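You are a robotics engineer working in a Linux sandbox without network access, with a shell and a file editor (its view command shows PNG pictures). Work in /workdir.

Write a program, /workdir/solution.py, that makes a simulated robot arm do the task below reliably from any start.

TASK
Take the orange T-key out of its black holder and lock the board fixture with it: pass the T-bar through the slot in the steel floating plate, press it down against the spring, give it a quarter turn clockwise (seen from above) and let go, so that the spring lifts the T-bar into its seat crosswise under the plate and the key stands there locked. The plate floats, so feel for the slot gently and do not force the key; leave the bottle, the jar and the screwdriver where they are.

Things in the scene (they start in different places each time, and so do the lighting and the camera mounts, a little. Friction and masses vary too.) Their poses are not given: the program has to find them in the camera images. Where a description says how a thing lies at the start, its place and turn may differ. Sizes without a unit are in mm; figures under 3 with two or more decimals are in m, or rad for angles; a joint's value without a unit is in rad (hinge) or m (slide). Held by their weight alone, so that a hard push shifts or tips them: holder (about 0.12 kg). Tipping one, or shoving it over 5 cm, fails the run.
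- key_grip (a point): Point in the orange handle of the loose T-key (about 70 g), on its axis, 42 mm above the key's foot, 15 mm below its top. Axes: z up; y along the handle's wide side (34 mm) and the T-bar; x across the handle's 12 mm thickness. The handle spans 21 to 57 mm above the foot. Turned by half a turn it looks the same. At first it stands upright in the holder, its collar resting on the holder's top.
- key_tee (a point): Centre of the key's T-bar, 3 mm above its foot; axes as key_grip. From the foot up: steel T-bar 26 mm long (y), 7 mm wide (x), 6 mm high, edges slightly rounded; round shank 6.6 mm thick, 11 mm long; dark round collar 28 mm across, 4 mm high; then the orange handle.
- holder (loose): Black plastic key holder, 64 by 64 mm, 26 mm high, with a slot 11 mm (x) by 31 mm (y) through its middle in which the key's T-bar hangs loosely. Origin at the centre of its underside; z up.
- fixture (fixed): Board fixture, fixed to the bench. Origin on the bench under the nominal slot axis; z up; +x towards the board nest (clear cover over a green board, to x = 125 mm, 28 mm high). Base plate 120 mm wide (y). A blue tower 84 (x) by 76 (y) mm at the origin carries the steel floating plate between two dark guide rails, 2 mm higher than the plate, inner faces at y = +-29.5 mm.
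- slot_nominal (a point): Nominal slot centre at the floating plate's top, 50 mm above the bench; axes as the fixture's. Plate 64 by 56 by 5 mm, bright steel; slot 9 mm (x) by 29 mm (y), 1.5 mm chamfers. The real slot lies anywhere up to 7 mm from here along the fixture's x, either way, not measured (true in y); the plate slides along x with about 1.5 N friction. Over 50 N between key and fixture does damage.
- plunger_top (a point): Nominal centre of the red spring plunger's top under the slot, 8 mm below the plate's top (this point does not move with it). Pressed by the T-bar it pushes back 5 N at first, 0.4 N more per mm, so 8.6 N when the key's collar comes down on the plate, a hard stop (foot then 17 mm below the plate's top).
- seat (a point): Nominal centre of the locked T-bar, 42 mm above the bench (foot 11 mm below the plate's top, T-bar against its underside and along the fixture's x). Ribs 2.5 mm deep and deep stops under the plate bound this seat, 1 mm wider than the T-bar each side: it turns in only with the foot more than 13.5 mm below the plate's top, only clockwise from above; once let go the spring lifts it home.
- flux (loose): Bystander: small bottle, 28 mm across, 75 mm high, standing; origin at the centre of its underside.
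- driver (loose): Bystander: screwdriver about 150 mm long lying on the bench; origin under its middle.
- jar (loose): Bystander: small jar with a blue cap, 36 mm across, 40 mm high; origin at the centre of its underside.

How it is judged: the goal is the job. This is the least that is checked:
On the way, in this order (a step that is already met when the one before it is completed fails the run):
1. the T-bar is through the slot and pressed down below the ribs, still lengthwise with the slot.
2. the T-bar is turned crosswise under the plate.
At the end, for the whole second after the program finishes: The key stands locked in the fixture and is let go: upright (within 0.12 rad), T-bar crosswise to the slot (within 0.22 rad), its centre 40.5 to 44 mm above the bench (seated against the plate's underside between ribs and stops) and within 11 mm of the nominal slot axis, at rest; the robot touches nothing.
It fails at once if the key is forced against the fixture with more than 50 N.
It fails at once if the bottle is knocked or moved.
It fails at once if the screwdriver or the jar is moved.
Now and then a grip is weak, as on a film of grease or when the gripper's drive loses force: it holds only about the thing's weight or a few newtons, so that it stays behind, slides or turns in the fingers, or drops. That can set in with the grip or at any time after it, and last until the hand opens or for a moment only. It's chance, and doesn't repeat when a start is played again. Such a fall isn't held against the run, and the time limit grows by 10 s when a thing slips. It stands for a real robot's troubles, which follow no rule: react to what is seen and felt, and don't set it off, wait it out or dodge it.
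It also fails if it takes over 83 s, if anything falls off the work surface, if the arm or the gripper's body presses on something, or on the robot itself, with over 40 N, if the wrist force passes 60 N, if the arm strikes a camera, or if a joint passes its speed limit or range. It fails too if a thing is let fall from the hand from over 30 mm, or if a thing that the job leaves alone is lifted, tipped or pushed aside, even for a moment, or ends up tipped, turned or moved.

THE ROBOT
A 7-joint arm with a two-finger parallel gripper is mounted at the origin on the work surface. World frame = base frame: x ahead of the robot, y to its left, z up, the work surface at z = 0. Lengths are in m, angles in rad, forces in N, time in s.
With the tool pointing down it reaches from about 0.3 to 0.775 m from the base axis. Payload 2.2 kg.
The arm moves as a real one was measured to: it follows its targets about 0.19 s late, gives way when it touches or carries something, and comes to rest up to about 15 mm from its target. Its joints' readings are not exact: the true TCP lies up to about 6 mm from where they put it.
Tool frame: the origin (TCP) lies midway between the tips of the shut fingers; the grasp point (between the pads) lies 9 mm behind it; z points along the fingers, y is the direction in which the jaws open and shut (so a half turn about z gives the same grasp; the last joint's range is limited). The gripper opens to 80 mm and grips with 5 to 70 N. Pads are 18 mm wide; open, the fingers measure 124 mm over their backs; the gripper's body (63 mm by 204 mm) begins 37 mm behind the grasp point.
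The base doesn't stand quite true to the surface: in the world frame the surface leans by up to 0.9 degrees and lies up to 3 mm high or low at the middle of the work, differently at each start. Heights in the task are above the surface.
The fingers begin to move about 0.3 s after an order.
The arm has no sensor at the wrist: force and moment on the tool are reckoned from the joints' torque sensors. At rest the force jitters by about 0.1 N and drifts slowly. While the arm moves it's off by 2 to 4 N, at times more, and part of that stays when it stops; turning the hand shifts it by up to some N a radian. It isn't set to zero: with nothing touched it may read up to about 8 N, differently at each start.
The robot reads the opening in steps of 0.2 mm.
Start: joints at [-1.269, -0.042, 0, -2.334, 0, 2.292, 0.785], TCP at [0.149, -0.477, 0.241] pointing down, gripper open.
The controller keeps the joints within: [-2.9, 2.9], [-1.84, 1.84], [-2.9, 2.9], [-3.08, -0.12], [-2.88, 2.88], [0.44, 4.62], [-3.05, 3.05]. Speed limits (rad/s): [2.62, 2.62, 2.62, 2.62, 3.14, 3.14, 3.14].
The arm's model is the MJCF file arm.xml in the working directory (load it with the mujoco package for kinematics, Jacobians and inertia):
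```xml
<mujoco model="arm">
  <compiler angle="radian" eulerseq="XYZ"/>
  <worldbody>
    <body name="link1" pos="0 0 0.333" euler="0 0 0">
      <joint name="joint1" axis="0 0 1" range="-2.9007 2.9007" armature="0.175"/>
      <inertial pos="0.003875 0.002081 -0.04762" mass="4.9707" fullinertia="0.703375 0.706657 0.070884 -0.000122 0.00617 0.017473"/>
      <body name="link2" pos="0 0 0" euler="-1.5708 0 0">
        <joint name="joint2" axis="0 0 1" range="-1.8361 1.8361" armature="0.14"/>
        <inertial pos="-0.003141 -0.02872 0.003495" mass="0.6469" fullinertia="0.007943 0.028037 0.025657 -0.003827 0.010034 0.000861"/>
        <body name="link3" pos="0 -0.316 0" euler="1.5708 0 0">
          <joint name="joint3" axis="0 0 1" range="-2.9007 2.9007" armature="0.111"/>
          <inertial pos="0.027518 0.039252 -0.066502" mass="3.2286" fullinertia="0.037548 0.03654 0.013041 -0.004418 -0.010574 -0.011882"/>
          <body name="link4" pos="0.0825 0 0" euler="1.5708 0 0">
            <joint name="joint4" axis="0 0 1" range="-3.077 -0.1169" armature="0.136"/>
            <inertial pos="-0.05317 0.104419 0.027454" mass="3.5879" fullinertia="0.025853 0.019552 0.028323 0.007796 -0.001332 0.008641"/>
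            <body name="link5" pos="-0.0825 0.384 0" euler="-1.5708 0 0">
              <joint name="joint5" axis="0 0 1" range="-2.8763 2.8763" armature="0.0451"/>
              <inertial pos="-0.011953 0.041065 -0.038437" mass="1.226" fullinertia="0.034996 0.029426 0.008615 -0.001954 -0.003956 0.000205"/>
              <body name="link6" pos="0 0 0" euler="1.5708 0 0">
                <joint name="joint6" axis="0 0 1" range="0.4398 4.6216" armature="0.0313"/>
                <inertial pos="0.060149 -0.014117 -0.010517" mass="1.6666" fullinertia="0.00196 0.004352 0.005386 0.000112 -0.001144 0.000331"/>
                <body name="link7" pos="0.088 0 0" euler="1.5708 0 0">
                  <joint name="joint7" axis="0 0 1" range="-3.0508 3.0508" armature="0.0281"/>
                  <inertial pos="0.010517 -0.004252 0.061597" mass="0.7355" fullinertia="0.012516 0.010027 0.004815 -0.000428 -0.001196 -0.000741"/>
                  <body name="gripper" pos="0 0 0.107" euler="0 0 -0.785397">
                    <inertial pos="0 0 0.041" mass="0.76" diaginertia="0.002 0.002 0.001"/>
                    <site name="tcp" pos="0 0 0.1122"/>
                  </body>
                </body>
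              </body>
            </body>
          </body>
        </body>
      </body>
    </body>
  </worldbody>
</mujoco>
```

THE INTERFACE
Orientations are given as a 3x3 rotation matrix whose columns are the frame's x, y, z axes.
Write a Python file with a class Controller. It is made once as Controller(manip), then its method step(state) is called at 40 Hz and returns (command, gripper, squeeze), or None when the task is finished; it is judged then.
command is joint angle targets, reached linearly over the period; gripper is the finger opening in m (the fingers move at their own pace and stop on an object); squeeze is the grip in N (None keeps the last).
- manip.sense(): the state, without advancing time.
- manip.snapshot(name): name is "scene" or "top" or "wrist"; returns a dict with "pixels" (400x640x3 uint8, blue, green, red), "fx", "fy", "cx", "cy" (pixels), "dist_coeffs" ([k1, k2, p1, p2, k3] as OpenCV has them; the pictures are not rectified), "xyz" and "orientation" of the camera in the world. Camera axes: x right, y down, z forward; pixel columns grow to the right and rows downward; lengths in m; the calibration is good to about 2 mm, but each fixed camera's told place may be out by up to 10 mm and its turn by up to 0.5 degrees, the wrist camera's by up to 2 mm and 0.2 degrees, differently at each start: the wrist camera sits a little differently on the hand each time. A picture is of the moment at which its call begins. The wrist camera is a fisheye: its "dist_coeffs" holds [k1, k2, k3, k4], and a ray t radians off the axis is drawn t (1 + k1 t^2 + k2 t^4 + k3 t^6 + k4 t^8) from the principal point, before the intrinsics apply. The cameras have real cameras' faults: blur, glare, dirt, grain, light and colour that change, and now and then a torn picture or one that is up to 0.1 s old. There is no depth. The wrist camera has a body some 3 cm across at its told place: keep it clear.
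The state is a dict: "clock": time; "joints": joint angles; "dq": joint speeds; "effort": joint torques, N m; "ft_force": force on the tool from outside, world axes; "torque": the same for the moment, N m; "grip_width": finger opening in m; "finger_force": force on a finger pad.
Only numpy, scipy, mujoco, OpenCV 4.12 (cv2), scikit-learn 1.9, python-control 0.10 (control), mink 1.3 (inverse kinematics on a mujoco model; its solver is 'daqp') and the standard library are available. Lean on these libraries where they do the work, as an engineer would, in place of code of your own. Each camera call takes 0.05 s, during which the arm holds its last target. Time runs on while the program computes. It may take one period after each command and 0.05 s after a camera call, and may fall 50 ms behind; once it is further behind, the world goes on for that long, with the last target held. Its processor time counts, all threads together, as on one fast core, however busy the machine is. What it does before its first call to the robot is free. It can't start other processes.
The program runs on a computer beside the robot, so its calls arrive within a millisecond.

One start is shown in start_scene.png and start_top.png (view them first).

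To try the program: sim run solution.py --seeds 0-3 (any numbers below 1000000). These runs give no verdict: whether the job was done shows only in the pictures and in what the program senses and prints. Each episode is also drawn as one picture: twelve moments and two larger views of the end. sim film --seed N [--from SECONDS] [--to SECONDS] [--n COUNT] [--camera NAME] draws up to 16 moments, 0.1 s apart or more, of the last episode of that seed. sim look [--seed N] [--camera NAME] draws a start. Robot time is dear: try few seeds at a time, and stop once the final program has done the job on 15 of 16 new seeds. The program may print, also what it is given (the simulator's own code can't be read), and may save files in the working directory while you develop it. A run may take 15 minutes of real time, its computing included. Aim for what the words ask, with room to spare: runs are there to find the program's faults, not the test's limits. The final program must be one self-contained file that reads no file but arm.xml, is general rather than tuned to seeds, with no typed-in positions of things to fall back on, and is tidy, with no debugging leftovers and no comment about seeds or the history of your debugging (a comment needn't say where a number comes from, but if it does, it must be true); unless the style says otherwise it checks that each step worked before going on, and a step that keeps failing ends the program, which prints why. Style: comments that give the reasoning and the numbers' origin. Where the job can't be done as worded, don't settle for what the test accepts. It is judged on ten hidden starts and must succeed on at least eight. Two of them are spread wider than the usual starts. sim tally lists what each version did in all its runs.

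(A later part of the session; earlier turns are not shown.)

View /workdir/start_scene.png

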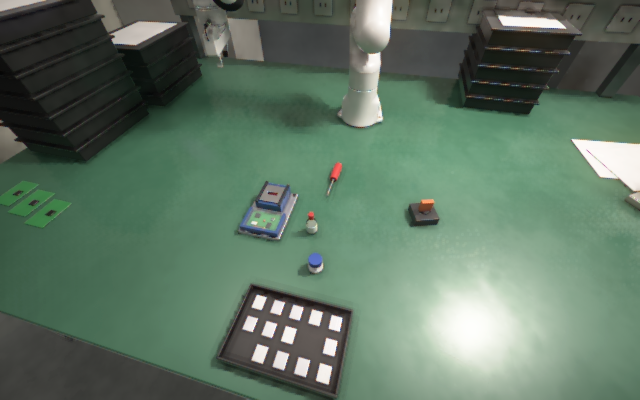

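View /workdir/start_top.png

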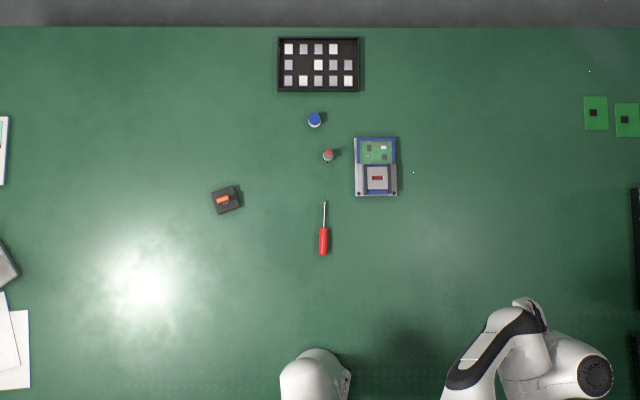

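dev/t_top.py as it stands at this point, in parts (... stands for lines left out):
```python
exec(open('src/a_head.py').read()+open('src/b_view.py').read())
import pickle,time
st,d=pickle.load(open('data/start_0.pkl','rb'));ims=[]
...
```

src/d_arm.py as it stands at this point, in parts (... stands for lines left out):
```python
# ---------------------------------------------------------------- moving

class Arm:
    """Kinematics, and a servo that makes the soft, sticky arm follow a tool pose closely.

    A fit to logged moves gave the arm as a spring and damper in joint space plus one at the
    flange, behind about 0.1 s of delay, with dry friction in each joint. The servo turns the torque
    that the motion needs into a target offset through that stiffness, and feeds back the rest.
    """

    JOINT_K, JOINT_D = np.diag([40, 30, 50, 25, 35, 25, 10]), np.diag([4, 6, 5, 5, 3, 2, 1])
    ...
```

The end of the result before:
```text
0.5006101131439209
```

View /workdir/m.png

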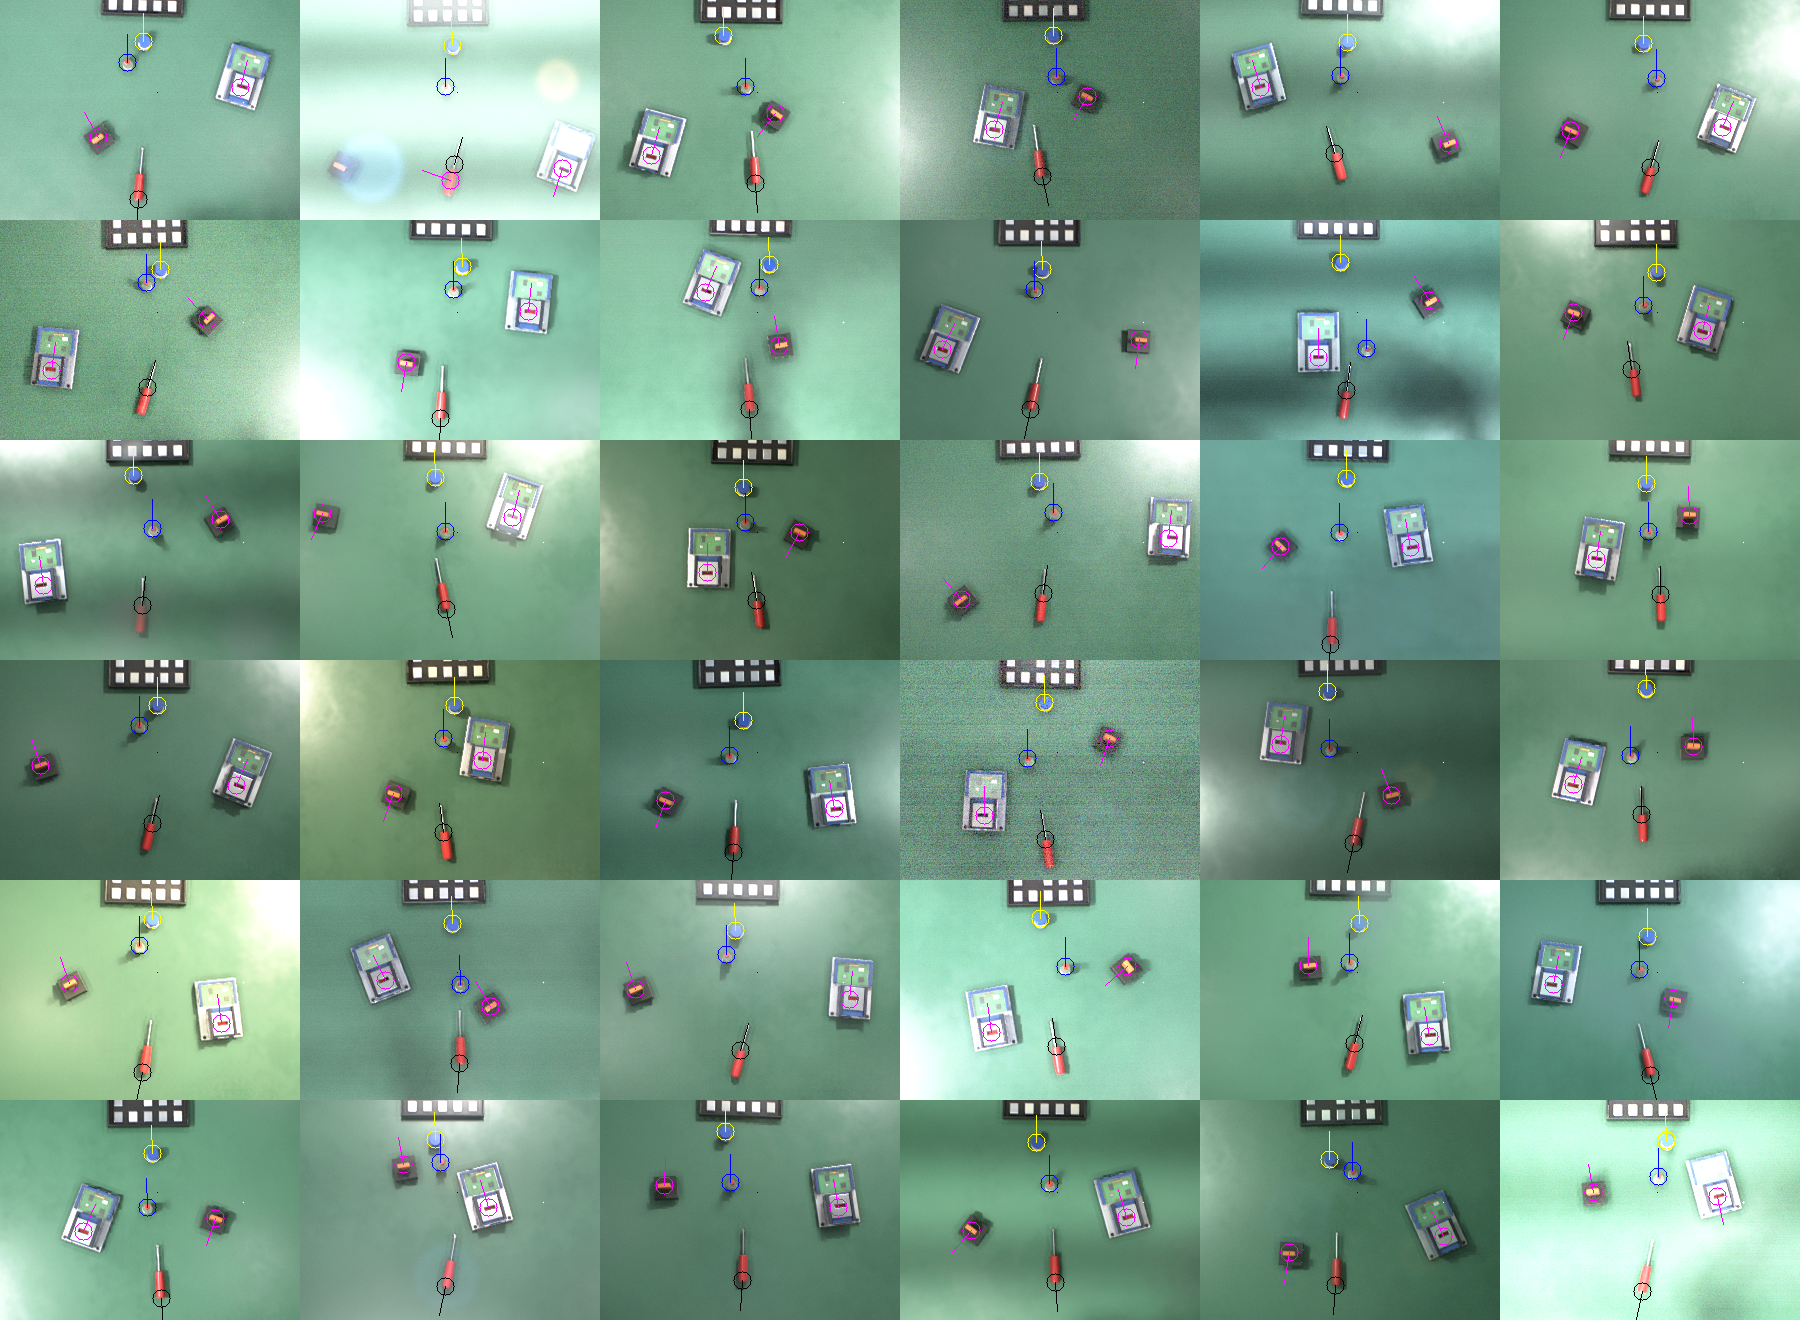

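```bash
cd /workdir; python - <<'E'
s=open('src/b_view.py').read()
s=s.replace("DRIVER_PLAN = [(-80, 80, 20, BENCH), (0, 75, 3, STEEL), (-75, 0, 11, RED)]","DRIVER_PLAN = [(-52, 52, 20, BENCH), (-38, 38, 11, RED)]")
s=s[:s.index('def survey(')]+'''def survey(view):
    """Rough poses of all things by name; the most distinct are sought first and rule out their places."""
    found, taken = {}, []
    for name, plan, height, pitch, yaws in (("fixture", FIXTURE_PLAN, 35, 5, range(0, 360, 8)),
                                            ("driver", DRIVER_PLAN, 12, 4, range(0, 180, 8)),
                                            ("holder", HOLDER_PLAN, 48, 3.5, range(0, 180, 10)),
                                            ("jar", JAR_PLAN, 40, 4, [0]),
                                            ("bottle", BOTTLE_PLAN, 70, 4, [0])):
        centre = WORK_CENTRE + height * MM * UP
        _, found[name] = match_plan(view, plan, centre, WORK_HALF, pitch * MM, np.radians(yaws), taken)
        taken.append((found[name], plan))
    return found


'''
open('src/b_view.py','w').write(s)
E
cat > src/c_fit.py <<'E'
class Solid:
    """A convex part whose silhouette is fitted; it is brighter than its surroundings in `contrast`."""

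    def __init__(self, vertices, contrast=None):
        self.vertices, self.contrast = vertices, contrast

    def sharp(self, eye, points):
        """Which outline points can be trusted, for an eye at `eye` in the part's frame."""
        return np.ones(len(points), bool)

    def outline(self, view, pose):
        """Visible points along the silhouette: in the part's frame, in the picture, normals, weights.

        Errors along one edge are alike, so a long edge weighs little more than a short one.
        """
        local = view.camera.inverse().apply(pose.apply(self.vertices))
        hull = cv2.convexHull((local[:, :2] / local[:, 2:]).astype(np.float32), returnPoints=False)
        corners = self.vertices[hull[:, 0]]
        sides = np.roll(corners, -1, 0) - corners
        counts = (np.linalg.norm(sides, axis=1) / MM).astype(int).clip(1) - 1
        side = np.repeat(np.arange(len(sides)), counts)
        share = np.concatenate([np.arange(1, n + 1) / (n + 1) for n in counts])
        points = corners[side] + share[:, None] * sides[side]
        uv = view.project(pose.apply(points))
        normals = unit(view.project(pose.apply(points + 0.01 * sides[side])) - uv)[:, ::-1] * (1, -1)
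        normals *= np.sign(np.sum(normals * (uv - uv.mean(0)), axis=1))[:, None]
        keep = view.sees(pose.apply(points)) & self.sharp(pose.inverse().apply(view.camera.p), points)
        return points[keep], uv[keep], normals[keep], 8 / (counts[side][keep] + 4)


class Plate(Solid):
    """The floating plate's top. Steel is brighter in red than the blue tower and the dark rails."""

    def __init__(self):
        super().__init__(level_grid(*np.outer(PLATE_HALF, (-1, 1))).reshape(-1, 3), np.array([[0, 0, 1.0]]))

    def sharp(self, eye, points):
        # Where an end face is in view, it is as bright as the top and widens the outline.
        return ~((points[:, 0] * np.sign(eye[0]) > PLATE_HALF[0] - 0.1 * MM) & (abs(eye[0]) > PLATE_HALF[0] + 5 * MM))


class Handle(Solid):
    """The key's handle, a box with rounded edges, in red minus blue."""

    ROUNDING = 1.5 * MM

    def __init__(self):
        corner = HANDLE_HALF - self.ROUNDING + self.ROUNDING * unit(box_corners([0] * 3, [1] * 3)[1:])
        vertices = box_corners([-1] * 3, [1] * 3)[:, None] * corner
        super().__init__(vertices.reshape(-1, 3), np.array([[-1.0, 0, 1.0]]))

    def sharp(self, eye, points):
        # A face seen at under 14 degrees mirrors its surroundings, so its outer edge is not orange.
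        sine = (abs(eye) - HANDLE_HALF) / np.linalg.norm(eye)
        grazed = (points * np.sign(eye) > HANDLE_HALF - self.ROUNDING) & (sine > 0) & (sine < 0.24)
        return ~grazed.any(axis=1) & ~behind(Pose(np.zeros(3)), COLLAR_BOXES, eye, points * 0.995)


PLATE, HANDLE = Plate(), Handle()
COLLAR = Solid(np.array([(14 * np.cos(a), 14 * np.sin(a), z) for a in np.arange(12) * 30 * DEG for z in (-22, -18)]) * MM)
T_BAR = Solid(box_corners((-3.5, -13, -39), (3.5, 13, -33)) * MM)


def find_edges(view, solid, pose, reach):
    """Search `reach` pixels either side of the solid's outline for the step from inside to outside.

    Returns the outline's points, normals and weights where a step was found, the step's pixels,
    and the weight of all the outline in view.
    """
    points, uv, normals, weights = solid.outline(view, pose)
    if not len(points):
        return points, normals, weights, uv, 0.0
    steps = np.arange(-reach - 1, reach + 1.01, 0.25)
    lines = uv[:, None] + steps[:, None] * normals[:, None]
    along = normals[:, None, ::-1] * (1, -1)
    profile = cv2.transform(sum(sample(view.pixels, lines + k * along) for k in (-1, 0, 1)) / 3, solid.contrast)
    drop = cv2.GaussianBlur(profile[:, :-6] - profile[:, 6:], (7, 1), 1.5)
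    peak = drop[:, 1:-1].argmax(1) + 1
    before, top, after = (drop[np.arange(len(uv)), peak + k] for k in (-1, 0, 1))
    shift = steps[peak + 3] + 0.125 * (before - after) / np.minimum(before - 2 * top + after, -1e-6)
    good = (top >= before) & (top >= after) & (top > max(3, 0.2 * np.median(top)))
    return points[good], normals[good], weights[good], (uv + shift[:, None] * normals)[good], weights.sum()


def fit_pose(views, solid, guess, spread, reaches=(8, 4, 2.5, 2.5)):
    """Fit the solid's outline to the views' edges.

    `spread` says how far `guess` may be off along (mm) and about (degrees) its own axes. Returns
    the pose and its quality: the share of the visible outline that has an edge within a pixel.
    Blur and bloom move all edges outwards alike, by some 0.3 pixels; that is a seventh unknown.
    """
    scale = np.r_[np.multiply(spread, [MM] * 3 + [DEG] * 3), 0.3]

    def pose_of(x):
        return guess @ Pose(x[:3] * scale[:3], rotation(x[3:6] * scale[3:6]))

    def misfit(x):
        pose = pose_of(x)
        return np.concatenate([np.sum((view.project(pose.apply(points)) - uv) * normals, axis=1)
                               for view, (points, normals, _, uv, _) in zip(views, edges) if len(points)]) + x[6] * scale[6]

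    def residuals(x):
        # The signed root of a Cauchy loss, so that clutter next to an edge does not pull.
        error = misfit(x) / (reach / 4)
        return np.r_[np.sign(error) * np.sqrt(weights * np.log1p(error ** 2)), x]

    x = np.zeros(7)
    for reach in reaches:
        edges = [find_edges(view, solid, pose_of(x), reach) for view in views]
        weights = np.concatenate([e[2] for e in edges])
        if len(weights) < 12:
            return guess, 0.0
        x = least_squares(residuals, x, method="lm", xtol=1e-2, ftol=1e-2, max_nfev=40).x
    return pose_of(x), weights[abs(misfit(x)) < 1].sum() / sum(e[4] for e in edges)


def best_fit(views, solid, guesses, spread):
    """Screen many guesses with a short fit and finish the best few."""
    rough = sorted((fit_pose(views, solid, g, spread, (9, 4)) for g in guesses), key=lambda fit: -fit[1])
    return max((fit_pose(views, solid, pose, spread) for pose, _ in rough[:3]), key=lambda fit: fit[1])


def handle_ray(view, height):
    """The direction to the largest orange patch that, at `height`, has a handle's size, or None.

    Hue tells it from the red things, and size from the orange bits on the board.
    """
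    hue, saturation, value = cv2.split(cv2.cvtColor(cv2.GaussianBlur(view.pixels, (0, 0), 1), cv2.COLOR_BGR2HSV))
    mask = ((hue > 11) & (hue < 58) & (saturation > 0.2) & (value > 25)).astype(np.uint8)
    _, _, stats, centres = cv2.connectedComponentsWithStats(cv2.morphologyEx(mask, cv2.MORPH_OPEN, np.ones((3, 3))))
    best, best_area = None, 220 * MM ** 2
    for uv, pixels in zip(centres[1:], stats[1:, cv2.CC_STAT_AREA]):
        ray = view.ray(uv)
        if ray[2] > -0.4:
            continue
        spot = view.at_height(ray, height)
        area = pixels * (np.linalg.norm(spot - view.camera.p) / view.K[0, 0]) ** 2
        if best_area < area < 3000 * MM ** 2 and np.all(abs(spot - WORK_CENTRE)[:2] < WORK_HALF):
            best, best_area = ray, area
    return best


def triangulate(views, rays):
    across = [np.eye(3) - np.outer(ray, ray) for ray in rays]
    return np.linalg.solve(sum(across), sum(a @ view.camera.p for a, view in zip(across, views)))


def foot_evidence(views, key):
    """The mean strength of the edges where collar and T-bar would be, were the key posed so."""
    strengths = []
    for view in views:
        for solid in (COLLAR, T_BAR):
            points, uv, normals, _ = solid.outline(view, key)
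            if len(points):
                lines = sample(view.pixels, uv[:, None] + np.arange(-2, 3)[:, None] * normals[:, None])
                step = np.linalg.norm(np.diff(np.log(lines + 10), axis=1), axis=2).max(axis=1)
                strengths += list(step[~behind(key, HANDLE_BOX, view.camera.p, key.apply(points))])
    return np.mean(np.minimum(strengths, 0.3)) if strengths else 0.0


def fit_loose_key(views, centre):
    """The pose of a key that may stand, lean or lie in any way about `centre`, and its quality."""
    spread = (5, 5, 5, 15, 15, 15)
    # Upright, leaning and flat, each at as many headings as the handle's symmetry leaves distinct.
    attitudes = [(lean, yaw) for lean, end in ((0, 180), (40, 360), (80, 360)) for yaw in range(0, end, 36)]
    box, _ = best_fit(views, HANDLE, [Pose(centre, Rotation.from_euler("yz", a, degrees=True).as_matrix())
                                      for a in attitudes], spread)
    # The handle's face is nearly square: collar and T-bar tell at which side the foot is.
    options = [Pose(box.p, box.R @ rotation(np.array([k * np.pi / 2, 0, 0]))) for k in range(4)]
    options = [key for key in options if key.apply(FOOT)[2] > -12 * MM and (key.R[2, 2] > -0.7 or key.p[2] < 30 * MM)]
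    fits = [fit_pose(views, HANDLE, key, spread) for key in options] or [(box, 0.0)]
    return max(fits, key=lambda fit: fit[1] * foot_evidence(views, fit[0]))


E
cat > src/d_arm.py <<'E'
# ---------------------------------------------------------------- moving

def split_tilt(R):
    """A tool attitude as a yaw and a tilt: R = turn_z(yaw) @ rotation(tilt) @ tool_down(0)."""
    x, y, z, w = Rotation.from_matrix(R @ tool_down(0)).as_quat()
    yaw = wrap(2 * np.arctan2(z, w))
    return yaw, Rotation.from_matrix(turn_z(-yaw) @ R @ tool_down(0)).as_rotvec()


def wrist_angle(pose):
    """Joint 7 for a tool that points about down: it takes up the yaw that joint 1 leaves over."""
    return wrap(np.pi / 4 + heading(pose.p) - split_tilt(pose.R)[0])


class Path:
    """A straight line between two tool poses, the yaw going round the way that joint 7 allows."""

    def __init__(self, start, end):
        self.start, self.shift = start.p, end.p - start.p
        (self.yaw, self.tilt), (_, end_tilt) = split_tilt(start.R), split_tilt(end.R)
        self.turn = wrist_angle(start) - wrist_angle(end) + heading(end.p) - heading(start.p)
        self.lean = end_tilt - self.tilt

    def __call__(self, u):
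        R = turn_z(self.yaw + u * self.turn) @ rotation(self.tilt + u * self.lean) @ tool_down(0)
        return Pose(self.start + u * self.shift, R)


class Arm:
    """Kinematics, and a servo that makes the soft, sticky arm follow a tool pose closely.

    Logged moves match a spring and damper in each joint plus one at the flange, behind about 0.1 s of
    delay, with dry friction; the numbers below are round values near that fit. The servo turns the
    torque that motion and load need into a target offset through that stiffness, and feeds back the rest.
    """

    JOINT_K, JOINT_D = np.diag([40, 30, 50, 25, 35, 25, 10]), np.diag([4, 6, 5, 5, 3, 2, 1])
    FLANGE_K, FLANGE_D = np.diag([400] * 3 + [15] * 3), np.diag([37] * 3 + [2] * 3)
    FRICTION = np.array([0.5, 1.1, 0.5, 0.7, 0.7, 0.65, 0.35])
    TOP_SPEED = 0.8 * np.array([2.62] * 4 + [3.14] * 3)
    DELAY_STEPS = 4

    def __init__(self):
        self.model = mujoco.MjModel.from_xml_path("arm.xml")
        self.data = mujoco.MjData(self.model)
        self.config = mink.Configuration(self.model)
        self.reach = mink.FrameTask("tcp", "site", position_cost=1, orientation_cost=1)
        # The spare joint is spent on drawing joint 3 to zero: the elbow stays up.
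        self.elbow = mink.PostureTask(self.model, cost=[0, 0, 0.01, 0, 0, 0, 0], gain=0.01)
        self.elbow.set_target(np.zeros(7))
        self.limits = [mink.ConfigurationLimit(self.model, min_distance_from_limits=0.08)]
        self.integral = np.zeros(7)
        self.targets = deque(maxlen=self.DELAY_STEPS + 1)
        self.command = None

    def forward(self, joints):
        self.data.qpos[:] = joints
        mujoco.mj_forward(self.model, self.data)
        return Pose(self.data.site_xpos[0], self.data.site_xmat[0].reshape(3, 3))

    def inverse(self, pose, near):
        self.config.update(near)
        self.reach.set_target(mink.SE3.from_rotation_and_translation(mink.SO3.from_matrix(pose.R), pose.p))
        for _ in range(2):
            step = mink.solve_ik(self.config, [self.reach, self.elbow], 1, "daqp", 4e-6, limits=self.limits)
            self.config.integrate_inplace(step, 1)
        return self.config.q.copy()

    def rehearse(self, poses):
        """The joints after passing through `poses`, or None if the arm cannot follow them."""
        joints = self.targets[-1]
        start = self.forward(joints)
        for end in poses:
            path = Path(start, end)
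            for u in np.linspace(0, 1, 13)[1:]:
                joints = self.inverse(path(u), joints)
            if np.linalg.norm(self.forward(joints).offset_to(end)) > MM:
                return None
            start = end
        return joints

    def wrist_spheres(self, joints):
        """Centres and radii of spheres that enclose the wrist links and the camera."""
        tool = self.forward(joints)
        return [(self.data.body("link6").xpos.copy(), 0.07), (self.data.body("link7").xpos.copy(), 0.06),
                (tool.apply((0, 0, -0.15)), 0.052), (tool.apply((0.072, 0.018, -0.092)), 0.025)]

    def servo(self, pose, push, joints):
        """Set `command` so that the tool follows `pose` while it presses down with `push` newtons."""
        if not self.targets:
            self.targets.extend([joints] * self.targets.maxlen)
        last = self.targets[-1]
        step = self.inverse(pose, last) - last
        target = last + step / max(1, np.max(abs(step) / (self.TOP_SPEED * DT)))
        self.targets.append(target)
        speed = (target - last) / DT
        acceleration = np.clip((target - 2 * last + self.targets[-3]) / DT ** 2, -4, 4)
        error = self.targets[0] - joints

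        self.forward(target)
        flange, tip, inertial = np.zeros((6, 7)), np.zeros((3, 7)), np.zeros(7)
        mujoco.mj_jacBody(self.model, self.data, flange[:3], flange[3:], self.model.body("gripper").id)
        mujoco.mj_jacSite(self.model, self.data, tip, None, 0)
        mujoco.mj_mulM(self.model, self.data, inertial, acceleration)
        # Friction is met in the direction of travel or, for a resting joint, in that of its error.
        moving = np.clip(speed / 0.004, -1, 1)
        friction = self.FRICTION * (0.9 * moving + 0.75 * (1 - abs(moving)) * np.clip(error / 0.0015, -1, 1))
        torque = friction + (self.JOINT_D + flange.T @ self.FLANGE_D @ flange) @ speed + inertial - push * tip[2]
        offset = np.linalg.solve(self.JOINT_K + flange.T @ self.FLANGE_K @ flange, torque)
        self.integral = np.clip(self.integral + 3 * DT * np.clip(error, -0.004, 0.004), -0.08, 0.08)
        self.command = np.clip(target + offset + 0.6 * error + self.integral, *(self.model.jnt_range + (0.02, -0.02)).T)


class Obstacles:
    """The things on the bench as a cloud of points that fills them."""

    # Blocks (x from, x to, half width in y, height; mm). Either end of the screwdriver may be its shaft.
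    BLOCKS = {"fixture": [(-47, 130, 60, 10), (48, 130, 50, 28), (-42, 42, 38, 52)],
              "holder": [(-32, 32, 32, 26)], "driver": [(-40, 40, 14, 26), (-115, 115, 6, 16)],
              "jar": [(-18, 18, 18, 40)], "bottle": [(-14, 14, 14, 75)]}

    def __init__(self, things, bench):
        self.bench = bench
        clouds = []
        for name, blocks in self.BLOCKS.items():
            for x0, x1, y, z in blocks:
                axes = [np.linspace(a, b, int((b - a) / 8) + 2) for a, b in ((x0, x1), (-y, y), (0, z))]
                clouds.append(things[name].raised_to(bench).apply(np.stack(np.meshgrid(*axes), -1).reshape(-1, 3) * MM))
        self.points = np.concatenate(clouds)

    def gap_to_boxes(self, frame, boxes):
        local = frame.inverse().apply(self.points)
        gaps = []
        for box in np.array(boxes) * MM:
            outside = abs(local - box.mean(0)) - abs(box[1] - box[0]) / 2
            gaps.append(np.min(np.linalg.norm(outside.clip(0), axis=1) + outside.max(1).clip(None, 0)))
        return min(gaps)

    def gap_to_spheres(self, spheres):
        return min(min(np.linalg.norm(self.points - centre, axis=1).min(), centre[2] - self.bench) - radius
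                   for centre, radius in spheres)


E
cat > src/e_ctl.py <<'E'
# ---------------------------------------------------------------- the job

OPENING = 44 * MM       # leaves 16 mm either side of the handle's thickness, 5 mm of its width
SQUEEZE = 45            # newtons: several times the spring's 8.6 N
TCP_BELOW_CENTRE = 9 * MM       # puts the pads on the handle's centre
TRAVEL_HEIGHT = 140 * MM        # the key's foot passes 35 mm over the bottle
STRAIGHT = 10 * DEG     # a key held within this of the tool's axis can be turned by the wrist
PICK_TILT, PLACE_TILT = 45 * DEG, 60 * DEG      # beyond these the hand or the wrist meets the bench
SPRING_FORCE = 8        # newtons near the stop, less the key's weight
# Where to try next when the T-bar lands beside the slot (plate's x, y; mm). The steps are the
# slot's play plus its chamfer, so neighbouring tries overlap.
SEARCH = [(0, 0), (0, 0), (2.5, 0), (-2.5, 0), (0, 3), (0, -3), (5, 0), (-5, 0)]


class Controller:
    """Runs the job as a generator: each `yield` is one control period."""

    def __init__(self, manip):
        self.manip = manip
        self.arm = Arm()
        self.state = self.tool = None
        self.goal = None            # the pose that the servo follows
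        self.push = 0.0             # the downward force that it adds
        self.frozen = False         # the command is held, for a picture
        self.opening = OPENING
        self.readings = deque(maxlen=4)
        self.unloaded = 0.0         # the vertical force reading with nothing touched
        self.things = None          # rough poses by name
        self.plate = None
        self.held = None            # the key's pose in the tool frame
        self.width = None           # the opening with the key in the fingers
        self.last_seen = None       # the key's pose when last seen or felt
        self.script = self.run()

    def step(self, state):
        self.state = state
        self.tool = self.arm.forward(state["joints"])
        self.readings.append((state["ft_force"][2], state["torque"][2]))
        if self.goal is None:
            self.goal = self.tool
        if self.holding:
            self.last_seen = self.tool @ self.held
        try:
            next(self.script)
        except StopIteration:
            return None
        except Failure as why:
            print(f"Giving up: {why}.")
            return None
        if not self.frozen:
            self.arm.servo(self.goal, self.push, state["joints"])
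        return self.arm.command, self.opening, SQUEEZE

    def note(self, *a):
        pass

    def run(self):
        yield from self.find_plate()
        key = yield from self.find_key(self.things["holder"])
        self.things["holder"] = key
        for _ in range(7):
            seated = False
            try:
                seated = yield from self.advance(key)
            except Setback as why:
                print(f"Setback: {why}.")
            yield from self.let_go()
            key = yield from self.find_key(self.last_seen)
            if seated and self.looks_locked(key):
                print("The key is locked.")
                return
        raise Failure("the key is not locked after seven grips")

    def advance(self, key):
        """Take the key as far as one grip can. True if it was felt to rise into its seat."""
        in_slot = self.in_slot(key)
        grip, fit_for_slot = self.choose_grip(key)
        yield from self.grasp(key, grip)
        if in_slot:
            if not self.held_straight:
                yield from self.stand_up()
                return False
            if not (yield from self.press()):
                raise Setback("the key does not go down to its stop")
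        else:
            yield from self.lift()
            if not fit_for_slot:
                yield from self.lay_down()
                return False
            yield from self.insert()
            if not self.held_straight:
                return False        # it stands on the plunger now, to be gripped from above
        return (yield from self.lock())

    # ------------------------------------------------------------ senses

    @property
    def load(self):
        """The upward force on the tool."""
        return np.mean(self.readings, axis=0)[0] - self.unloaded

    @property
    def twist(self):
        return np.mean(self.readings, axis=0)[1]

    @property
    def holding(self):
        return self.held is not None and self.state["grip_width"] > self.width - 3 * MM

    @property
    def held_straight(self):
        return angle_between(self.held.R[:, 2], -UP) < STRAIGHT

    def tare(self):
        self.unloaded += self.load

    def check_grip(self):
        if not self.holding:
            raise Setback("the key has left the fingers")

    def look(self):
        """A wrist picture, taken after the arm has stood still for longer than a picture can be old."""
        yield from self.settle(3 * MM, 0.5)
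        self.frozen = True
        yield from self.wait(0.15)
        frames = [self.manip.snapshot("wrist") for _ in range(3)]
        yield
        self.frozen = False
        return View(frames, self.tool, self.state["grip_width"])

    # ------------------------------------------------------------ motions

    def wait(self, seconds):
        for _ in range(round(seconds / DT)):
            yield

    @staticmethod
    def ease(seconds):
        """Progress from 0 to 1 with the least jerk; its peak rate is 1.9 times the mean."""
        u = np.linspace(0, 1, int(seconds / DT) + 2)[1:]
        return u ** 3 * (10 - 15 * u + 6 * u * u)

    def move(self, goal, speed=0.3, push=None, guard=np.inf):
        """Go straight to `goal`, blending to a new `push`; a load above `guard` is a setback."""
        path, start_push = Path(self.goal, goal), self.push
        distance = np.linalg.norm(path.shift)
        # Mean turning rates keep the joints under 80 % of their limits; the root keeps
        # the acceleration under 1.5 m/s^2.
        seconds = max(distance / speed, 0.25 + 2 * np.sqrt(distance),
                      abs(path.turn) / 1.1, np.linalg.norm(path.lean) / 0.55)
        for u in self.ease(seconds):
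            self.goal = path(u)
            if push is not None:
                self.push = start_push + u * (push - start_push)
            yield
            if self.load > guard:
                raise Setback("the hand met something on the way down")

    def travel(self, goal, height=TRAVEL_HEIGHT):
        """Go to `goal` by way of a height that clears everything."""
        if self.goal.p[2] < height - 20 * MM:
            yield from self.move(self.goal.raised_to(height))
        yield from self.move(goal.raised_to(max(height, goal.p[2])))
        if goal.p[2] < height:
            yield from self.move(goal)

    def settle(self, tolerance=0.5 * MM, timeout=1.0):
        yield from self.wait(0.15)
        for _ in range(round(timeout / DT)):
            if np.linalg.norm(self.goal.p - self.tool.p) < tolerance and abs(self.state["dq"]).max() < 0.012:
                return
            yield

    def feel(self, distance, force, speed=0.012):
        """Creep up (distance > 0) or down until the load passes `force`; True if it did.

        When the tool falls behind, the goal waits and the push grows instead. A goal that ran on
        ahead would also drive the tool sideways, as the arm's springs are not aligned with the vertical.
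        """
        way, end = np.sign(distance), self.tool.p[2] + distance
        heights, rate = deque([self.goal.p[2]], maxlen=Arm.DELAY_STEPS + 1), 0.0
        for _ in range(round((abs(distance) / speed + 2.5) / DT)):
            lag = way * (heights[0] - self.tool.p[2]) / (1.5 * MM)
            rate += 0.4 * (speed * np.clip(1.2 - lag, 0.1, 1) - rate)
            self.goal = self.goal.shifted(way * rate * DT * UP)
            self.push -= way * 18 * DT * np.clip(lag - 0.2, 0, 1)
            heights.append(self.goal.p[2])
            yield
            if way * (self.load - force) < 0:
                return True
            if way * (self.tool.p[2] - end) > 0:
                break
        return False

    def hand_over(self, thing, height, turn=0.0):
        """The tool above `thing` with its jaws along the thing's x and room for a clockwise `turn`."""
        options = [Pose(np.r_[thing.p[:2], height], tool_down(thing.yaw + s * np.pi / 2)) for s in (-1, 1)]
        return min(options, key=lambda pose: self.wrist_cost(pose, turn))

    def wrist_cost(self, pose, turn=0.0):
        """How far joint 7 has to go to `pose`, with a penalty if it comes near its limits."""
        angle = wrist_angle(pose)
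        return abs(angle - wrist_angle(self.goal)) + 10 * (angle < -2.7 or angle + turn > 2.7)

    # ------------------------------------------------------------ finding things

    def find_plate(self):
        """Measure the plate from two sides; if the top camera misled, try the scene camera's guess."""
        overviews = [View([self.manip.snapshot(name) for _ in range(3)]) for name in ("top", "scene")]
        for overview in overviews:
            self.things = survey(overview)
            rough = self.things["fixture"].raised_to(PLATE_TOP)
            above = self.hand_over(rough, TRAVEL_HEIGHT, np.pi / 2)
            yield from self.travel(above @ Pose((-0.07, -0.018, 0)))
            views = [(yield from self.look())]
            score, plate = match_plan(views[0], PLATE_PLAN, rough.p, (0.11, 0.11), MM,
                                      rough.yaw + np.radians(range(-15, 16, 3)))
            plate, quality = fit_pose(views, PLATE, plate, (5, 5, 6, 0.7, 0.7, 4))
            self.note('plate1', score, plate, quality)
            if score < 0.4:
                continue
            yield from self.move(self.hand_over(plate, 0.105, np.pi / 2) @ Pose((0, -0.018, 0)))
            views.append((yield from self.look()))
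            self.plate, quality = fit_pose(views, PLATE, Pose(plate.p, turn_z(plate.yaw)), (5, 5, 6, 0.7, 0.7, 4))
            self.note('plate2', self.plate, quality)
            if quality > 0.5:
                # The fixed camera is off by about the same amount for all things.
                error = self.plate.p - rough.p
                self.things = {name: pose.shifted(error * (1, 1, 0)) for name, pose in self.things.items()}
                self.things["fixture"] = self.plate
                return
        raise Failure("the fixture's plate cannot be found")

    def find_key(self, hint):
        """Measure the key from two sides, starting where `hint` expects it and else from high up."""
        for overview in (None, hint.p, WORK_CENTRE + (0, 0.2, 0), WORK_CENTRE - (0, 0.2, 0)):
            if overview is not None:
                yield from self.travel(Pose(np.r_[overview[:2], 0.28], tool_down(heading(overview))) @ Pose((-0.07, 0, 0)))
                view = yield from self.look()
                ray = handle_ray(view, 0.03)
                if ray is None:
                    continue
                hint = Pose(view.at_height(ray, 0.03), turn_z(heading(overview) + np.pi / 2))
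            key = yield from self.measure_key(hint)
            if key is not None:
                self.last_seen = key
                return key
        raise Failure("the key cannot be found")

    def measure_key(self, hint):
        """The key's pose from two wrist pictures some 90 mm apart, or None."""
        # A key that fell is below where it was last felt; nothing holds it higher than the plate does.
        height = min(hint.p[2], self.plate.p[2] + 39 * MM)
        upright = Pose(hint.p, turn_z(heading(hint.R[:, 1]) - np.pi / 2))
        for _ in range(2):
            yield from self.travel(self.hand_over(upright, 0.13) @ Pose((-0.065, 0.04, 0)), 0.13)
            first = yield from self.look()
            ray = handle_ray(first, height)
            if ray is None:
                return None
            spot = first.at_height(ray, height)
            moved, upright = np.linalg.norm((spot - upright.p)[:2]), Pose(spot, upright.R)
            if moved < 0.05:
                break
        yield from self.move(self.hand_over(upright, max(0.1, height + 0.052)) @ Pose((-0.005, -0.018, 0)))
        views = [first, (yield from self.look())]
        rays = [ray, handle_ray(views[1], height)]
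        if rays[1] is None:
            return None
        centre = triangulate(views, rays)
        # The usual case is tried first: upright, and turned about as expected.
        key, quality = best_fit(views, HANDLE, [Pose(centre, turn_z(a * DEG) @ upright.R) for a in (-20, 0, 20)],
                                (5, 5, 5, 2, 2, 12))
        self.note('key', centre * 1e3, key, quality)
        if quality < 0.75 or key.apply(FOOT)[2] < self.plate.p[2] - PLATE_TOP - 10 * MM:
            loose, loose_quality = fit_loose_key(views, centre)
            self.note('loose', loose, loose_quality)
            if loose_quality > quality + 0.1 or key.apply(FOOT)[2] < self.plate.p[2] - PLATE_TOP - 10 * MM:
                key, quality = loose, loose_quality
        if quality < 0.45:
            return None
        if np.linalg.norm((key.p - self.plate.p)[:2]) < 0.04:
            self.track_plate(views, key, 2)
        return key

    def track_plate(self, views, key, height_spread=0.7):
        """Measure the plate again next to the key: it floats, and the camera's error turns with the hand."""
        for view in views:
            view.blockers.append((key, HANDLE_BOX + COLLAR_BOXES))
        guesses = [self.plate @ Pose((x * MM, 0, 0)) for x in (0, -5, 5)]
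        plate, quality = max((fit_pose(views, PLATE, guess, (3, 2, height_spread, 0.2, 0.2, 0.3)) for guess in guesses),
                             key=lambda fit: round(fit[1], 1))
        self.note('track plate', plate, quality, 'key in plate', plate.inverse() @ key)
        if quality > 0.4:
            self.plate = plate

    def track_key(self, view):
        """Measure the key in the fingers again. Returns how far its foot has slipped."""
        self.check_grip()
        # It can slide between the pads and turn about the jaws' axis, nothing else.
        jaw = abs(self.held.R[1]) > 0.7

        def spread(slide, swing):
            return np.r_[np.where(jaw, 0.2, slide), np.where(jaw, swing, 0.2)]

        held, quality = fit_pose([view], HANDLE, view.tool @ self.held, spread(1, 1))
        first = quality
        if quality < 0.8:
            guesses = [view.tool @ self.held.nudged(np.array([0, 0, slide * MM, 0, swing * DEG, 0]))
                       for slide in (-8, 0, 8, 16) for swing in (-20, 0, 20)]
            moved, moved_quality = best_fit([view], HANDLE, guesses, spread(4, 10))
            if moved_quality > quality + 0.15:
                held, quality = moved, moved_quality
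        held = view.tool.inverse() @ held
        slip = np.linalg.norm(held.apply(FOOT) - self.held.apply(FOOT))
        self.note('track key', held, first, quality, slip * 1e3)
        if quality > 0.4:
            self.held = held
            return slip
        return 0.0

    def track_both(self):
        """Measure key and plate in one picture. Returns the key's foot in the plate's frame."""
        view = yield from self.look()
        self.track_key(view)
        self.track_plate([view], view.tool @ self.held)
        return self.foot_in_plate(view.tool @ self.held)

    def foot_in_plate(self, key):
        return self.plate.inverse().apply(key.apply(FOOT))

    def turn_left(self, key):
        """The clockwise turn that brings the T-bar crosswise; the stops allow little overshoot."""
        return wrap(heading(key.R[:, 1]) - self.plate.yaw - np.pi / 4, np.pi) + np.pi / 4

    def in_slot(self, key):
        x, y, z = self.foot_in_plate(key)
        return abs(x) < 8 * MM and abs(y) < 14 * MM and -22 * MM < z < -3.5 * MM and key.R[2, 2] > 0.7

    def looks_locked(self, key):
        depth, lean = -self.foot_in_plate(key)[2], angle_between(key.R[:, 2], self.plate.R[:, 2])
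        self.note('locked?', depth * 1e3, lean / DEG, self.turn_left(key) / DEG)
        return self.in_slot(key) and abs(depth - SEAT_DEPTH) < 4 * MM and lean < 0.1 and abs(self.turn_left(key)) < 0.15

    # ------------------------------------------------------------ gripping

    def obstacles(self):
        return Obstacles(self.things, self.plate.p[2] - PLATE_TOP)

    def clearance(self, pose, obstacles):
        """The room round the open hand and the wrist at `pose`, reached from above; -1 if out of reach."""
        joints = self.arm.rehearse([self.goal.raised_to(TRAVEL_HEIGHT), pose.raised_to(TRAVEL_HEIGHT), pose])
        if joints is None:
            return -1.0
        return min(obstacles.gap_to_boxes(pose, hand_boxes(OPENING)), obstacles.gap_to_spheres(self.arm.wrist_spheres(joints)))

    def choose_grip(self, key):
        """The tool pose for gripping the key, and whether that grip can bring it upright into the slot."""
        lean = angle_between(key.R[:, 2], UP)
        if lean < 2.5 * STRAIGHT:
            turn = self.turn_left(key) if self.in_slot(key) else 0.0
            # A lean of a few degrees is within the measurement's error, and the pads take it out.
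            R = key.R if lean > 4 * DEG else turn_z(heading(key.R[:, 1]) - np.pi / 2)
            grips = [Pose(key.p, R) @ Pose(-TCP_BELOW_CENTRE * UP, tool_down(s * np.pi / 2)) for s in (-1, 1)]
            return min(grips, key=lambda grip: self.wrist_cost(grip, turn)), True

        # A lying key cannot be stood up in one grip from above. The hand leans towards its foot as far
        # as the bench allows, and leans back by the rest at the slot, with the camera on the upper side.
        obstacles = self.obstacles()
        jaw = min(key.R.T[:2], key=lambda axis: abs(axis[2]))
        steep = unit(jaw * jaw[2] - UP)
        toward_foot = unit(np.cross(jaw, steep)) * np.sign(np.cross(jaw, steep) @ -key.R[:, 2])
        rest = angle_between(steep, -key.R[:, 2])

        def grip(tilt, side=1):
            z, x = (steep * np.cos(tilt) + toward_foot * np.sin(tilt)), (toward_foot * np.cos(tilt) - steep * np.sin(tilt))
            pose = Pose(key.p + TCP_BELOW_CENTRE * z, np.c_[side * x, np.cross(z, side * x), z])
            # The fingertips stay 2.5 mm above what the key lies on.
            support = key.apply(box_corners(-HANDLE_HALF, HANDLE_HALF))[:, 2].min()
            tips = pose.apply(box_corners((-9, -OPENING / MM / 2, 0), (9, OPENING / MM / 2, 0)) * MM)[:, 2].min()
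            return pose.shifted(max(0, support + 2.5 * MM - tips) * UP)

        for tilt in np.arange(min(rest, PICK_TILT + 3 * DEG), max(rest - PLACE_TILT, 0) - DEG, -5 * DEG):
            room = self.clearance(grip(tilt), obstacles)
            self.note('tilt', tilt / DEG, rest / DEG, room * 1e3)
            if room > 8 * MM:
                return grip(tilt), True
        # Otherwise it is first moved to a better place, with whichever grip has the most room.
        options = [grip(tilt * DEG, side) for tilt in (0, -20, 20) for side in (1, -1)]
        rooms = [min(self.clearance(pose, obstacles), 12 * MM) for pose in options]
        self.note('rooms', np.array(rooms) * 1e3)
        if max(rooms) < 0:
            raise Failure("the key lies where the hand cannot get at it without touching something")
        return options[np.argmax(rooms)], False

    def grasp(self, key, grip):
        above = grip.shifted(0.04 * UP)
        if np.linalg.norm((grip.p - self.goal.p)[:2]) < 0.04 and np.linalg.norm(self.goal.offset_to(grip)[3:]) < 0.5:
            yield from self.move(above)
        else:
            yield from self.travel(above)
        yield from self.settle(1.5 * MM)
        self.tare()
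        yield from self.move(grip, 0.05, guard=10)
        yield from self.settle()
        self.tare()

        self.opening = 0.0
        for _ in range(round(1.2 / DT)):
            yield
            if self.state["finger_force"] > 0.8 * SQUEEZE:
                break
        view = yield from self.look()
        held = view.tool.inverse() @ key
        axis = np.argmax(abs(held.R[1]))
        self.width = self.state["grip_width"]
        self.note('closed', held, self.width, self.state["finger_force"])
        if abs(self.width - 2 * HANDLE_HALF[axis]) > 2.5 * MM:
            raise Setback("the fingers did not close on the handle")
        if self.state["finger_force"] < 0.5 * SQUEEZE:
            raise Setback("the grip is weak")
        # The pads have centred and squared the key. What the picture adds is the camera's own error.
        square = Rotation.align_vectors([0, np.sign(held.R[1, axis]), 0], held.R[:, axis])[0].as_matrix()
        jaw = np.arange(3) == axis
        self.held = Pose(held.p * (1, 0, 1), square @ held.R)
        fit, quality = fit_pose([view], HANDLE, view.tool @ self.held, np.r_[np.where(jaw, 2, (1.5, 1.5, 0.7)), np.where(jaw, 0.7, 0.3)])
        self.note('held', view.tool.inverse() @ fit, quality)
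        if quality > 0.5:
            self.held = view.tool.inverse() @ fit

    def lift(self):
        """Lift by 10 mm, from where a key may safely drop back, and see that it came along."""
        start = self.goal
        yield from self.move(start.shifted(10 * MM * UP), 0.03)
        slip = self.track_key((yield from self.look()))
        if slip > 3 * MM:
            yield from self.feel(-10 * MM, 4, 0.03)
            raise Setback("the key slid in the fingers")
        yield from self.move(start.shifted(30 * MM * UP), 0.05)
        self.check_grip()

    def let_go(self):
        """Open where the hand is, and rise clear of the key."""
        dropped = self.held is not None and not self.holding
        if self.held is not None and not dropped:
            yield from self.move(Pose(self.tool.p, self.goal.R), push=0.0)
        self.held, self.opening = None, OPENING
        for _ in range(round(1.5 / DT)):
            yield
            if self.state["grip_width"] > OPENING - 2 * MM:
                break
        else:
            raise Failure("the gripper does not open")
        yield from self.move(self.goal.raised_to(max(self.goal.p[2], 0.13)), 0.1, push=0.0)

    def lay_down(self):
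        """Lay the key flat on free bench with its foot away from the robot, for a leaning grip."""
        obstacles, here = self.obstacles(), self.goal
        key = here @ self.held
        # The smallest rotation that brings the wide face level leaves the hand pointing about down;
        # past 35 degrees gravity does the rest.
        face = key.R[:, 0] * np.sign(key.R[2, 0])
        roll = Rotation.align_vectors(UP, face)[0].as_rotvec()
        roll = rotation(roll * min(1, 35 * DEG / (np.linalg.norm(roll) + 1e-9)))
        foot = heading(Rotation.align_vectors(UP, face)[0].apply(-key.R[:, 2]))
        spots = level_grid(np.arange(0.44, 0.66, 0.03), np.arange(-0.39, 0.4, 0.03)).reshape(-1, 3)
        for spot in sorted(spots, key=lambda spot: np.linalg.norm(spot - key.p)):
            # Room for the key to settle, and for the leaning hand and wrist behind it.
            apron = Pose(spot + obstacles.bench * UP, turn_z(heading(spot)))
            if obstacles.gap_to_boxes(apron, [((-60, -115, 0), (60, 115, 99)), ((-260, -75, 0), (0, 75, 99))]) < 8 * MM:
                continue
            goal = here.turned_about(key.p, turn_z(heading(spot) - foot) @ roll).shifted(spot - key.p)
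            parts = box_corners(-HANDLE_HALF, HANDLE_HALF), COLLAR.vertices, T_BAR.vertices
            lowest = (goal @ self.held).apply(np.concatenate(parts))[:, 2].min()
            goal = goal.shifted((obstacles.bench + 12 * MM - lowest) * UP)
            if self.clearance(goal, obstacles) > 8 * MM:
                break
        else:
            raise Failure("there is no free place to lay the key down")
        yield from self.travel(goal)
        self.check_grip()
        yield from self.settle(2 * MM)
        self.tare()
        yield from self.feel(-25 * MM, 5, 0.02)

    # ------------------------------------------------------------ the slot

    def tool_for_slot(self, lengthwise, offset):
        """The tool pose that puts the key upright with its foot at `offset` in the plate's frame."""
        key = Pose(self.plate.apply(offset) - FOOT, turn_z(self.plate.yaw + lengthwise))
        return key @ self.held.inverse()

    def insert(self):
        """Pass the T-bar through the slot: down to the stop if held straight, else onto the plunger."""
        hover = 10 * MM * UP
        if self.held_straight:
            way = min((0, np.pi), key=lambda way: self.wrist_cost(self.tool_for_slot(way, hover), np.pi / 2))
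        else:
            obstacles = self.obstacles()
            rooms = {way: self.clearance(self.tool_for_slot(way, -hover), obstacles) for way in (0, np.pi)}
            self.note('slot rooms', rooms)
            way = max(rooms, key=rooms.get)
            if rooms[way] < 2 * MM:
                raise Failure("the leaning hand has no room at the fixture")
        yield from self.travel(self.tool_for_slot(way, TRAVEL_HEIGHT * UP).raised_to(TRAVEL_HEIGHT))
        self.check_grip()
        # A key that has slid down in the fingers hangs up to 25 mm lower.
        yield from self.move(self.tool_for_slot(way, 2.5 * hover))
        self.track_key((yield from self.look()))
        yield from self.move(self.tool_for_slot(way, hover))
        for x, y in SEARCH:
            yield from self.track_both()
            yield from self.move(self.tool_for_slot(way, np.array([x, y, 6]) * MM), push=0.0)
            yield from self.settle()
            self.tare()
            if (yield from (self.press() if self.held_straight else self.stand_on_plunger())):
                return
            print("The T-bar missed the slot.")
            yield from self.move(self.goal.raised_to(self.tool_for_slot(way, hover).p[2]), 0.03, push=0.0)
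        raise Failure("the T-bar does not go into the slot")

    def press(self):
        """Press down to the collar's stop and ease off. False, with no load left, if it stopped early.

        9 N is enough to slide the plate by its chamfers, and 14 N is more than the spring can give.
        """
        depth = -self.foot_in_plate(self.tool @ self.held)[2]
        # The travel allows for a key that slides up in the fingers until they meet its collar.
        floor = self.tool.p[2] + depth - STOP_DEPTH - 14 * MM
        yield from self.feel(floor - self.tool.p[2], 9)
        self.check_grip()
        self.note('9 N', self.foot_in_plate(self.tool @ self.held) * 1e3, self.push)
        if self.foot_in_plate(self.tool @ self.held)[2] > -5 * MM:
            return False
        stopped = yield from self.feel(floor - self.tool.p[2], 14)
        self.stop_height = self.tool.p[2]
        self.note('14 N', self.foot_in_plate(self.tool @ self.held) * 1e3, self.push)
        yield from self.move(self.goal.raised_to(self.stop_height + 0.7 * MM), push=SPRING_FORCE)
        foot = yield from self.track_both()
        return stopped and foot[2] < -12.5 * MM

    def stand_on_plunger(self):
        """Lower the key until it rests on the plunger. False if it stopped on the plate."""
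        height = self.foot_in_plate(self.tool @ self.held)[2]
        yield from self.feel(-height - PLUNGER_DEPTH - 2 * MM, 7)
        if self.foot_in_plate(self.tool @ self.held)[2] > -5 * MM:
            return False
        yield from self.move(self.goal.raised_to(self.tool.p[2] + MM), push=0.0)
        return (yield from self.track_both())[2] < -4 * MM

    def stand_up(self):
        """Right a key that leans in the slot."""
        key = self.goal @ self.held
        yield from self.move(self.goal.turned_about(key.apply(FOOT), Rotation.align_vectors(UP, key.R[:, 2])[0].as_matrix()))

    def turn(self, angle, sideways=0.0):
        """Turn the key clockwise about its axis while shifting it along the plate's y."""
        start, baseline = self.goal, self.twist
        # The pads centre the key in y, so an offset measured there is the camera's error.
        axis = start.apply(self.held.apply(FOOT) * (1, 0, 1))
        for u in self.ease(0.6 + abs(angle) / 1.1):
            self.goal = start.turned_about(axis, turn_z(-u * angle)).shifted(u * sideways * self.plate.R[:, 1])
            yield
            # 0.6 N m on the T-bar's ends is about 25 N on each.
            if abs(self.twist - baseline) > 0.6:
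                yield from self.move(Pose(self.goal.p, self.tool.R))
                raise Setback("the key jams while turning")

    def lock(self):
        """Turn the pressed key crosswise and let the spring lift it. True if it rose all the way."""
        # The T-bar has only 1 mm of play in its seat. So the turn pauses 12 degrees short, where the
        # T-bar still clears the stops by over 3 mm, and the last bit is aimed by sight.
        angle = self.turn_left(self.tool @ self.held) - 12 * DEG
        if angle > 0:
            yield from self.turn(angle)
        for _ in range(3):
            foot = yield from self.track_both()
            sideways = -foot[1] - (self.goal.p - self.tool.p) @ self.plate.R[:, 1]
            yield from self.turn(self.turn_left(self.goal @ self.held), np.clip(sideways, -4 * MM, 4 * MM))
            yield from self.settle()
            # Follow the spring up until the plate takes its load off the hand.
            unloaded = yield from self.feel(self.stop_height + 9 * MM - self.tool.p[2], -1.5, 0.008)
            rise = self.tool.p[2] - self.stop_height
            self.note('rise', rise * 1e3, unloaded, self.load)
            self.check_grip()
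            if not unloaded:
                raise Setback("the key slides in the fingers, so its seat cannot be felt")
            if rise > STOP_DEPTH - (SEAT_DEPTH + RIB_DEPTH) / 2 + 0.5 * MM:
                return True
            print("The T-bar caught on a rib.")
            if not (yield from self.press()):
                break
        raise Setback("the T-bar does not rise into its seat")
E
dev/go.sh b 2-3
```

```text
seed 2: ran (33.92 s, 0.92 s of it while the program computed)
  peaks (forces smoothed over 0.04 s; joint_speed as a share of its limit): {'wrist_N': 15.59, 'joint_speed': 0.43}
  printed:
    data/b_1.pkl
    3.6 plate1 0.7012 <[ 574.01 -195.64   46.23] [-18.73  -0.08  -0.08]> 1
    5.0 plate2 <[ 574.3  -195.72   44.73] [-18.71  -0.11  -0.54]> 1
    8.9 key [457.86 314.49  51.06] <[458.21 314.29  48.77] [168.83   0.02  -0.62]> 0.9972
    11.9 closed <[-0.1  -0.2  -8.89] [-90.09  -0.03 179.39]> 0.01172 44.99
    11.9 held <[-0.44  0.1  -9.  ] [-90.01  -0.12 179.5 ]> 1
    12.8 track key <[-0.39  0.13 -9.  ] [-90.    -0.16 179.5 ]> 1 1 0.07997
    17.2 track key <[-0.19  0.1  -9.12] [-90.01  -0.19 179.69]> 1 1 0.137
    18.1 track key <[-0.15  0.11 -9.14] [-90.01  -0.23 179.76]> 1 1 0.03904
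    18.1 track plate <[ 574.34 -195.64   45.37] [-18.67  -0.09  -0.53]> 1 key in plate <[-0.15 -0.52 48.06] [179.93  -0.08  -0.36]>
    22.1 9 N [  0.47   0.21 -16.37] 8.39
    22.3 14 N [  0.42   0.24 -16.45] 11.95
    23.2 track key <[-0.15  0.12 -9.18] [-90.01  -0.25 179.8 ]> 1 1 0.057
    23.2 track plate <[ 574.33 -195.09   45.79] [-18.68  -0.08  -0.51]> 1 key in plate <[ 0.56 -0.62 22.27] [180.     0.03  -0.48]>
    25.5 track key <[-0.28  0.06 -9.11] [ -90.05   -0.21 -179.89]> 1 1 0.3604
    25.5 track plate <[ 574.52 -194.55   46.34] [-18.7   -0.08  -0.51]> 0.9884 key in plate <[-0.07 -2.34 21.66] [102.01  -0.53   0.29]>
    27.9 rise 6.507 True -2.035
    32.4 key [ 576.13 -194.96   84.44] <[ 574.53 -195.27   75.36] [70.07  0.07 -0.26]> 0.9484
    32.4 track plate <[ 573.85 -195.27   46.48] [-18.66  -0.11  -0.49]> 0.9973 key in plate <[ 0.7  -0.03 28.88] [88.74 -0.42 -0.15]>
    32.4 locked? 10.12 0.4442 -1.264
    The key is locked.
seed 3: ran (33.78 s, 0.86 s of it while the program computed)
  peaks (forces smoothed over 0.04 s; joint_speed as a share of its limit): {'wrist_N': 15.46, 'joint_speed': 0.44}
  printed:
    data/b_0.pkl
    3.9 plate1 0.6992 <[576.3  125.15  48.02] [ 3.79 -0.01 -0.04]> 1
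    5.2 plate2 <[576.59 125.26  47.26] [ 3.76 -0.2  -0.98]> 1
    9.4 key [ 435.99 -330.35   45.3 ] <[ 436.26 -330.45   41.11] [151.22  -1.37  -1.28]> 0.8381
    12.4 closed <[ 0.05 -0.28 -8.74] [-90.05   1.38 178.71]> 0.01172 44.96
    12.4 held <[ 0.26 -0.44 -8.68] [-90.    -0.09 179.01]> 1
    13.4 track key <[ 0.9  -0.18 -5.98] [-89.99  -0.03 179.4 ]> 1 1 2.739
    17.5 track key <[ 0.63 -0.09 -5.45] [-89.96  -0.06 179.94]> 1 1 0.8356
    18.5 track key <[ 0.54 -0.02 -5.37] [ -89.92   -0.13 -179.77]> 1 1 0.3283
    18.5 track plate <[576.62 124.99  47.56] [ 3.72 -0.22 -1.  ]> 1 key in plate <[ 0.32 -0.81 48.21] [179.97  -0.17  -0.65]>
    21.5 9 N [  0.39   0.62 -17.32] 8.092
    21.8 14 N [  0.4    0.6  -17.42] 12.27
    22.6 track key <[ 0.43  0.08 -5.41] [-89.86  -0.2  179.99]> 1 1 0.1626
    22.6 track plate <[576.34 125.46  47.66] [ 3.77 -0.2  -0.99]> 0.978 key in plate <[ 0.77 -0.72 21.62] [179.88  -0.07  -1.24]>
    24.9 track key <[ 0.65 -0.04 -5.85] [ -89.91   -0.2  -179.79]> 1 1 0.4564
    24.9 track plate <[576.37 124.94  48.49] [ 3.79 -0.23 -0.99]> 1 key in plate <[ 0.14  0.36 21.38] [102.03  -0.92   0.09]>
    27.9 rise 6.231 True -1.55
    32.3 key [577.36 124.09  83.71] <[577.48 123.92  77.07] [93.83 -0.09 -0.9 ]> 0.9311
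    32.3 track plate <[578.12 124.22  48.82] [ 3.8  -0.28 -1.  ]> 0.9631 key in plate <[-0.53 -0.75 28.24] [90.02 -1.09 -0.62]>
    32.3 locked? 10.75 1.252 0.02239
    The key is locked.
seed 2 drawn, picture: /workdir/pics/film_6_2.png
seed 3 drawn, picture: /workdir/pics/film_6_3.png
2 run
```

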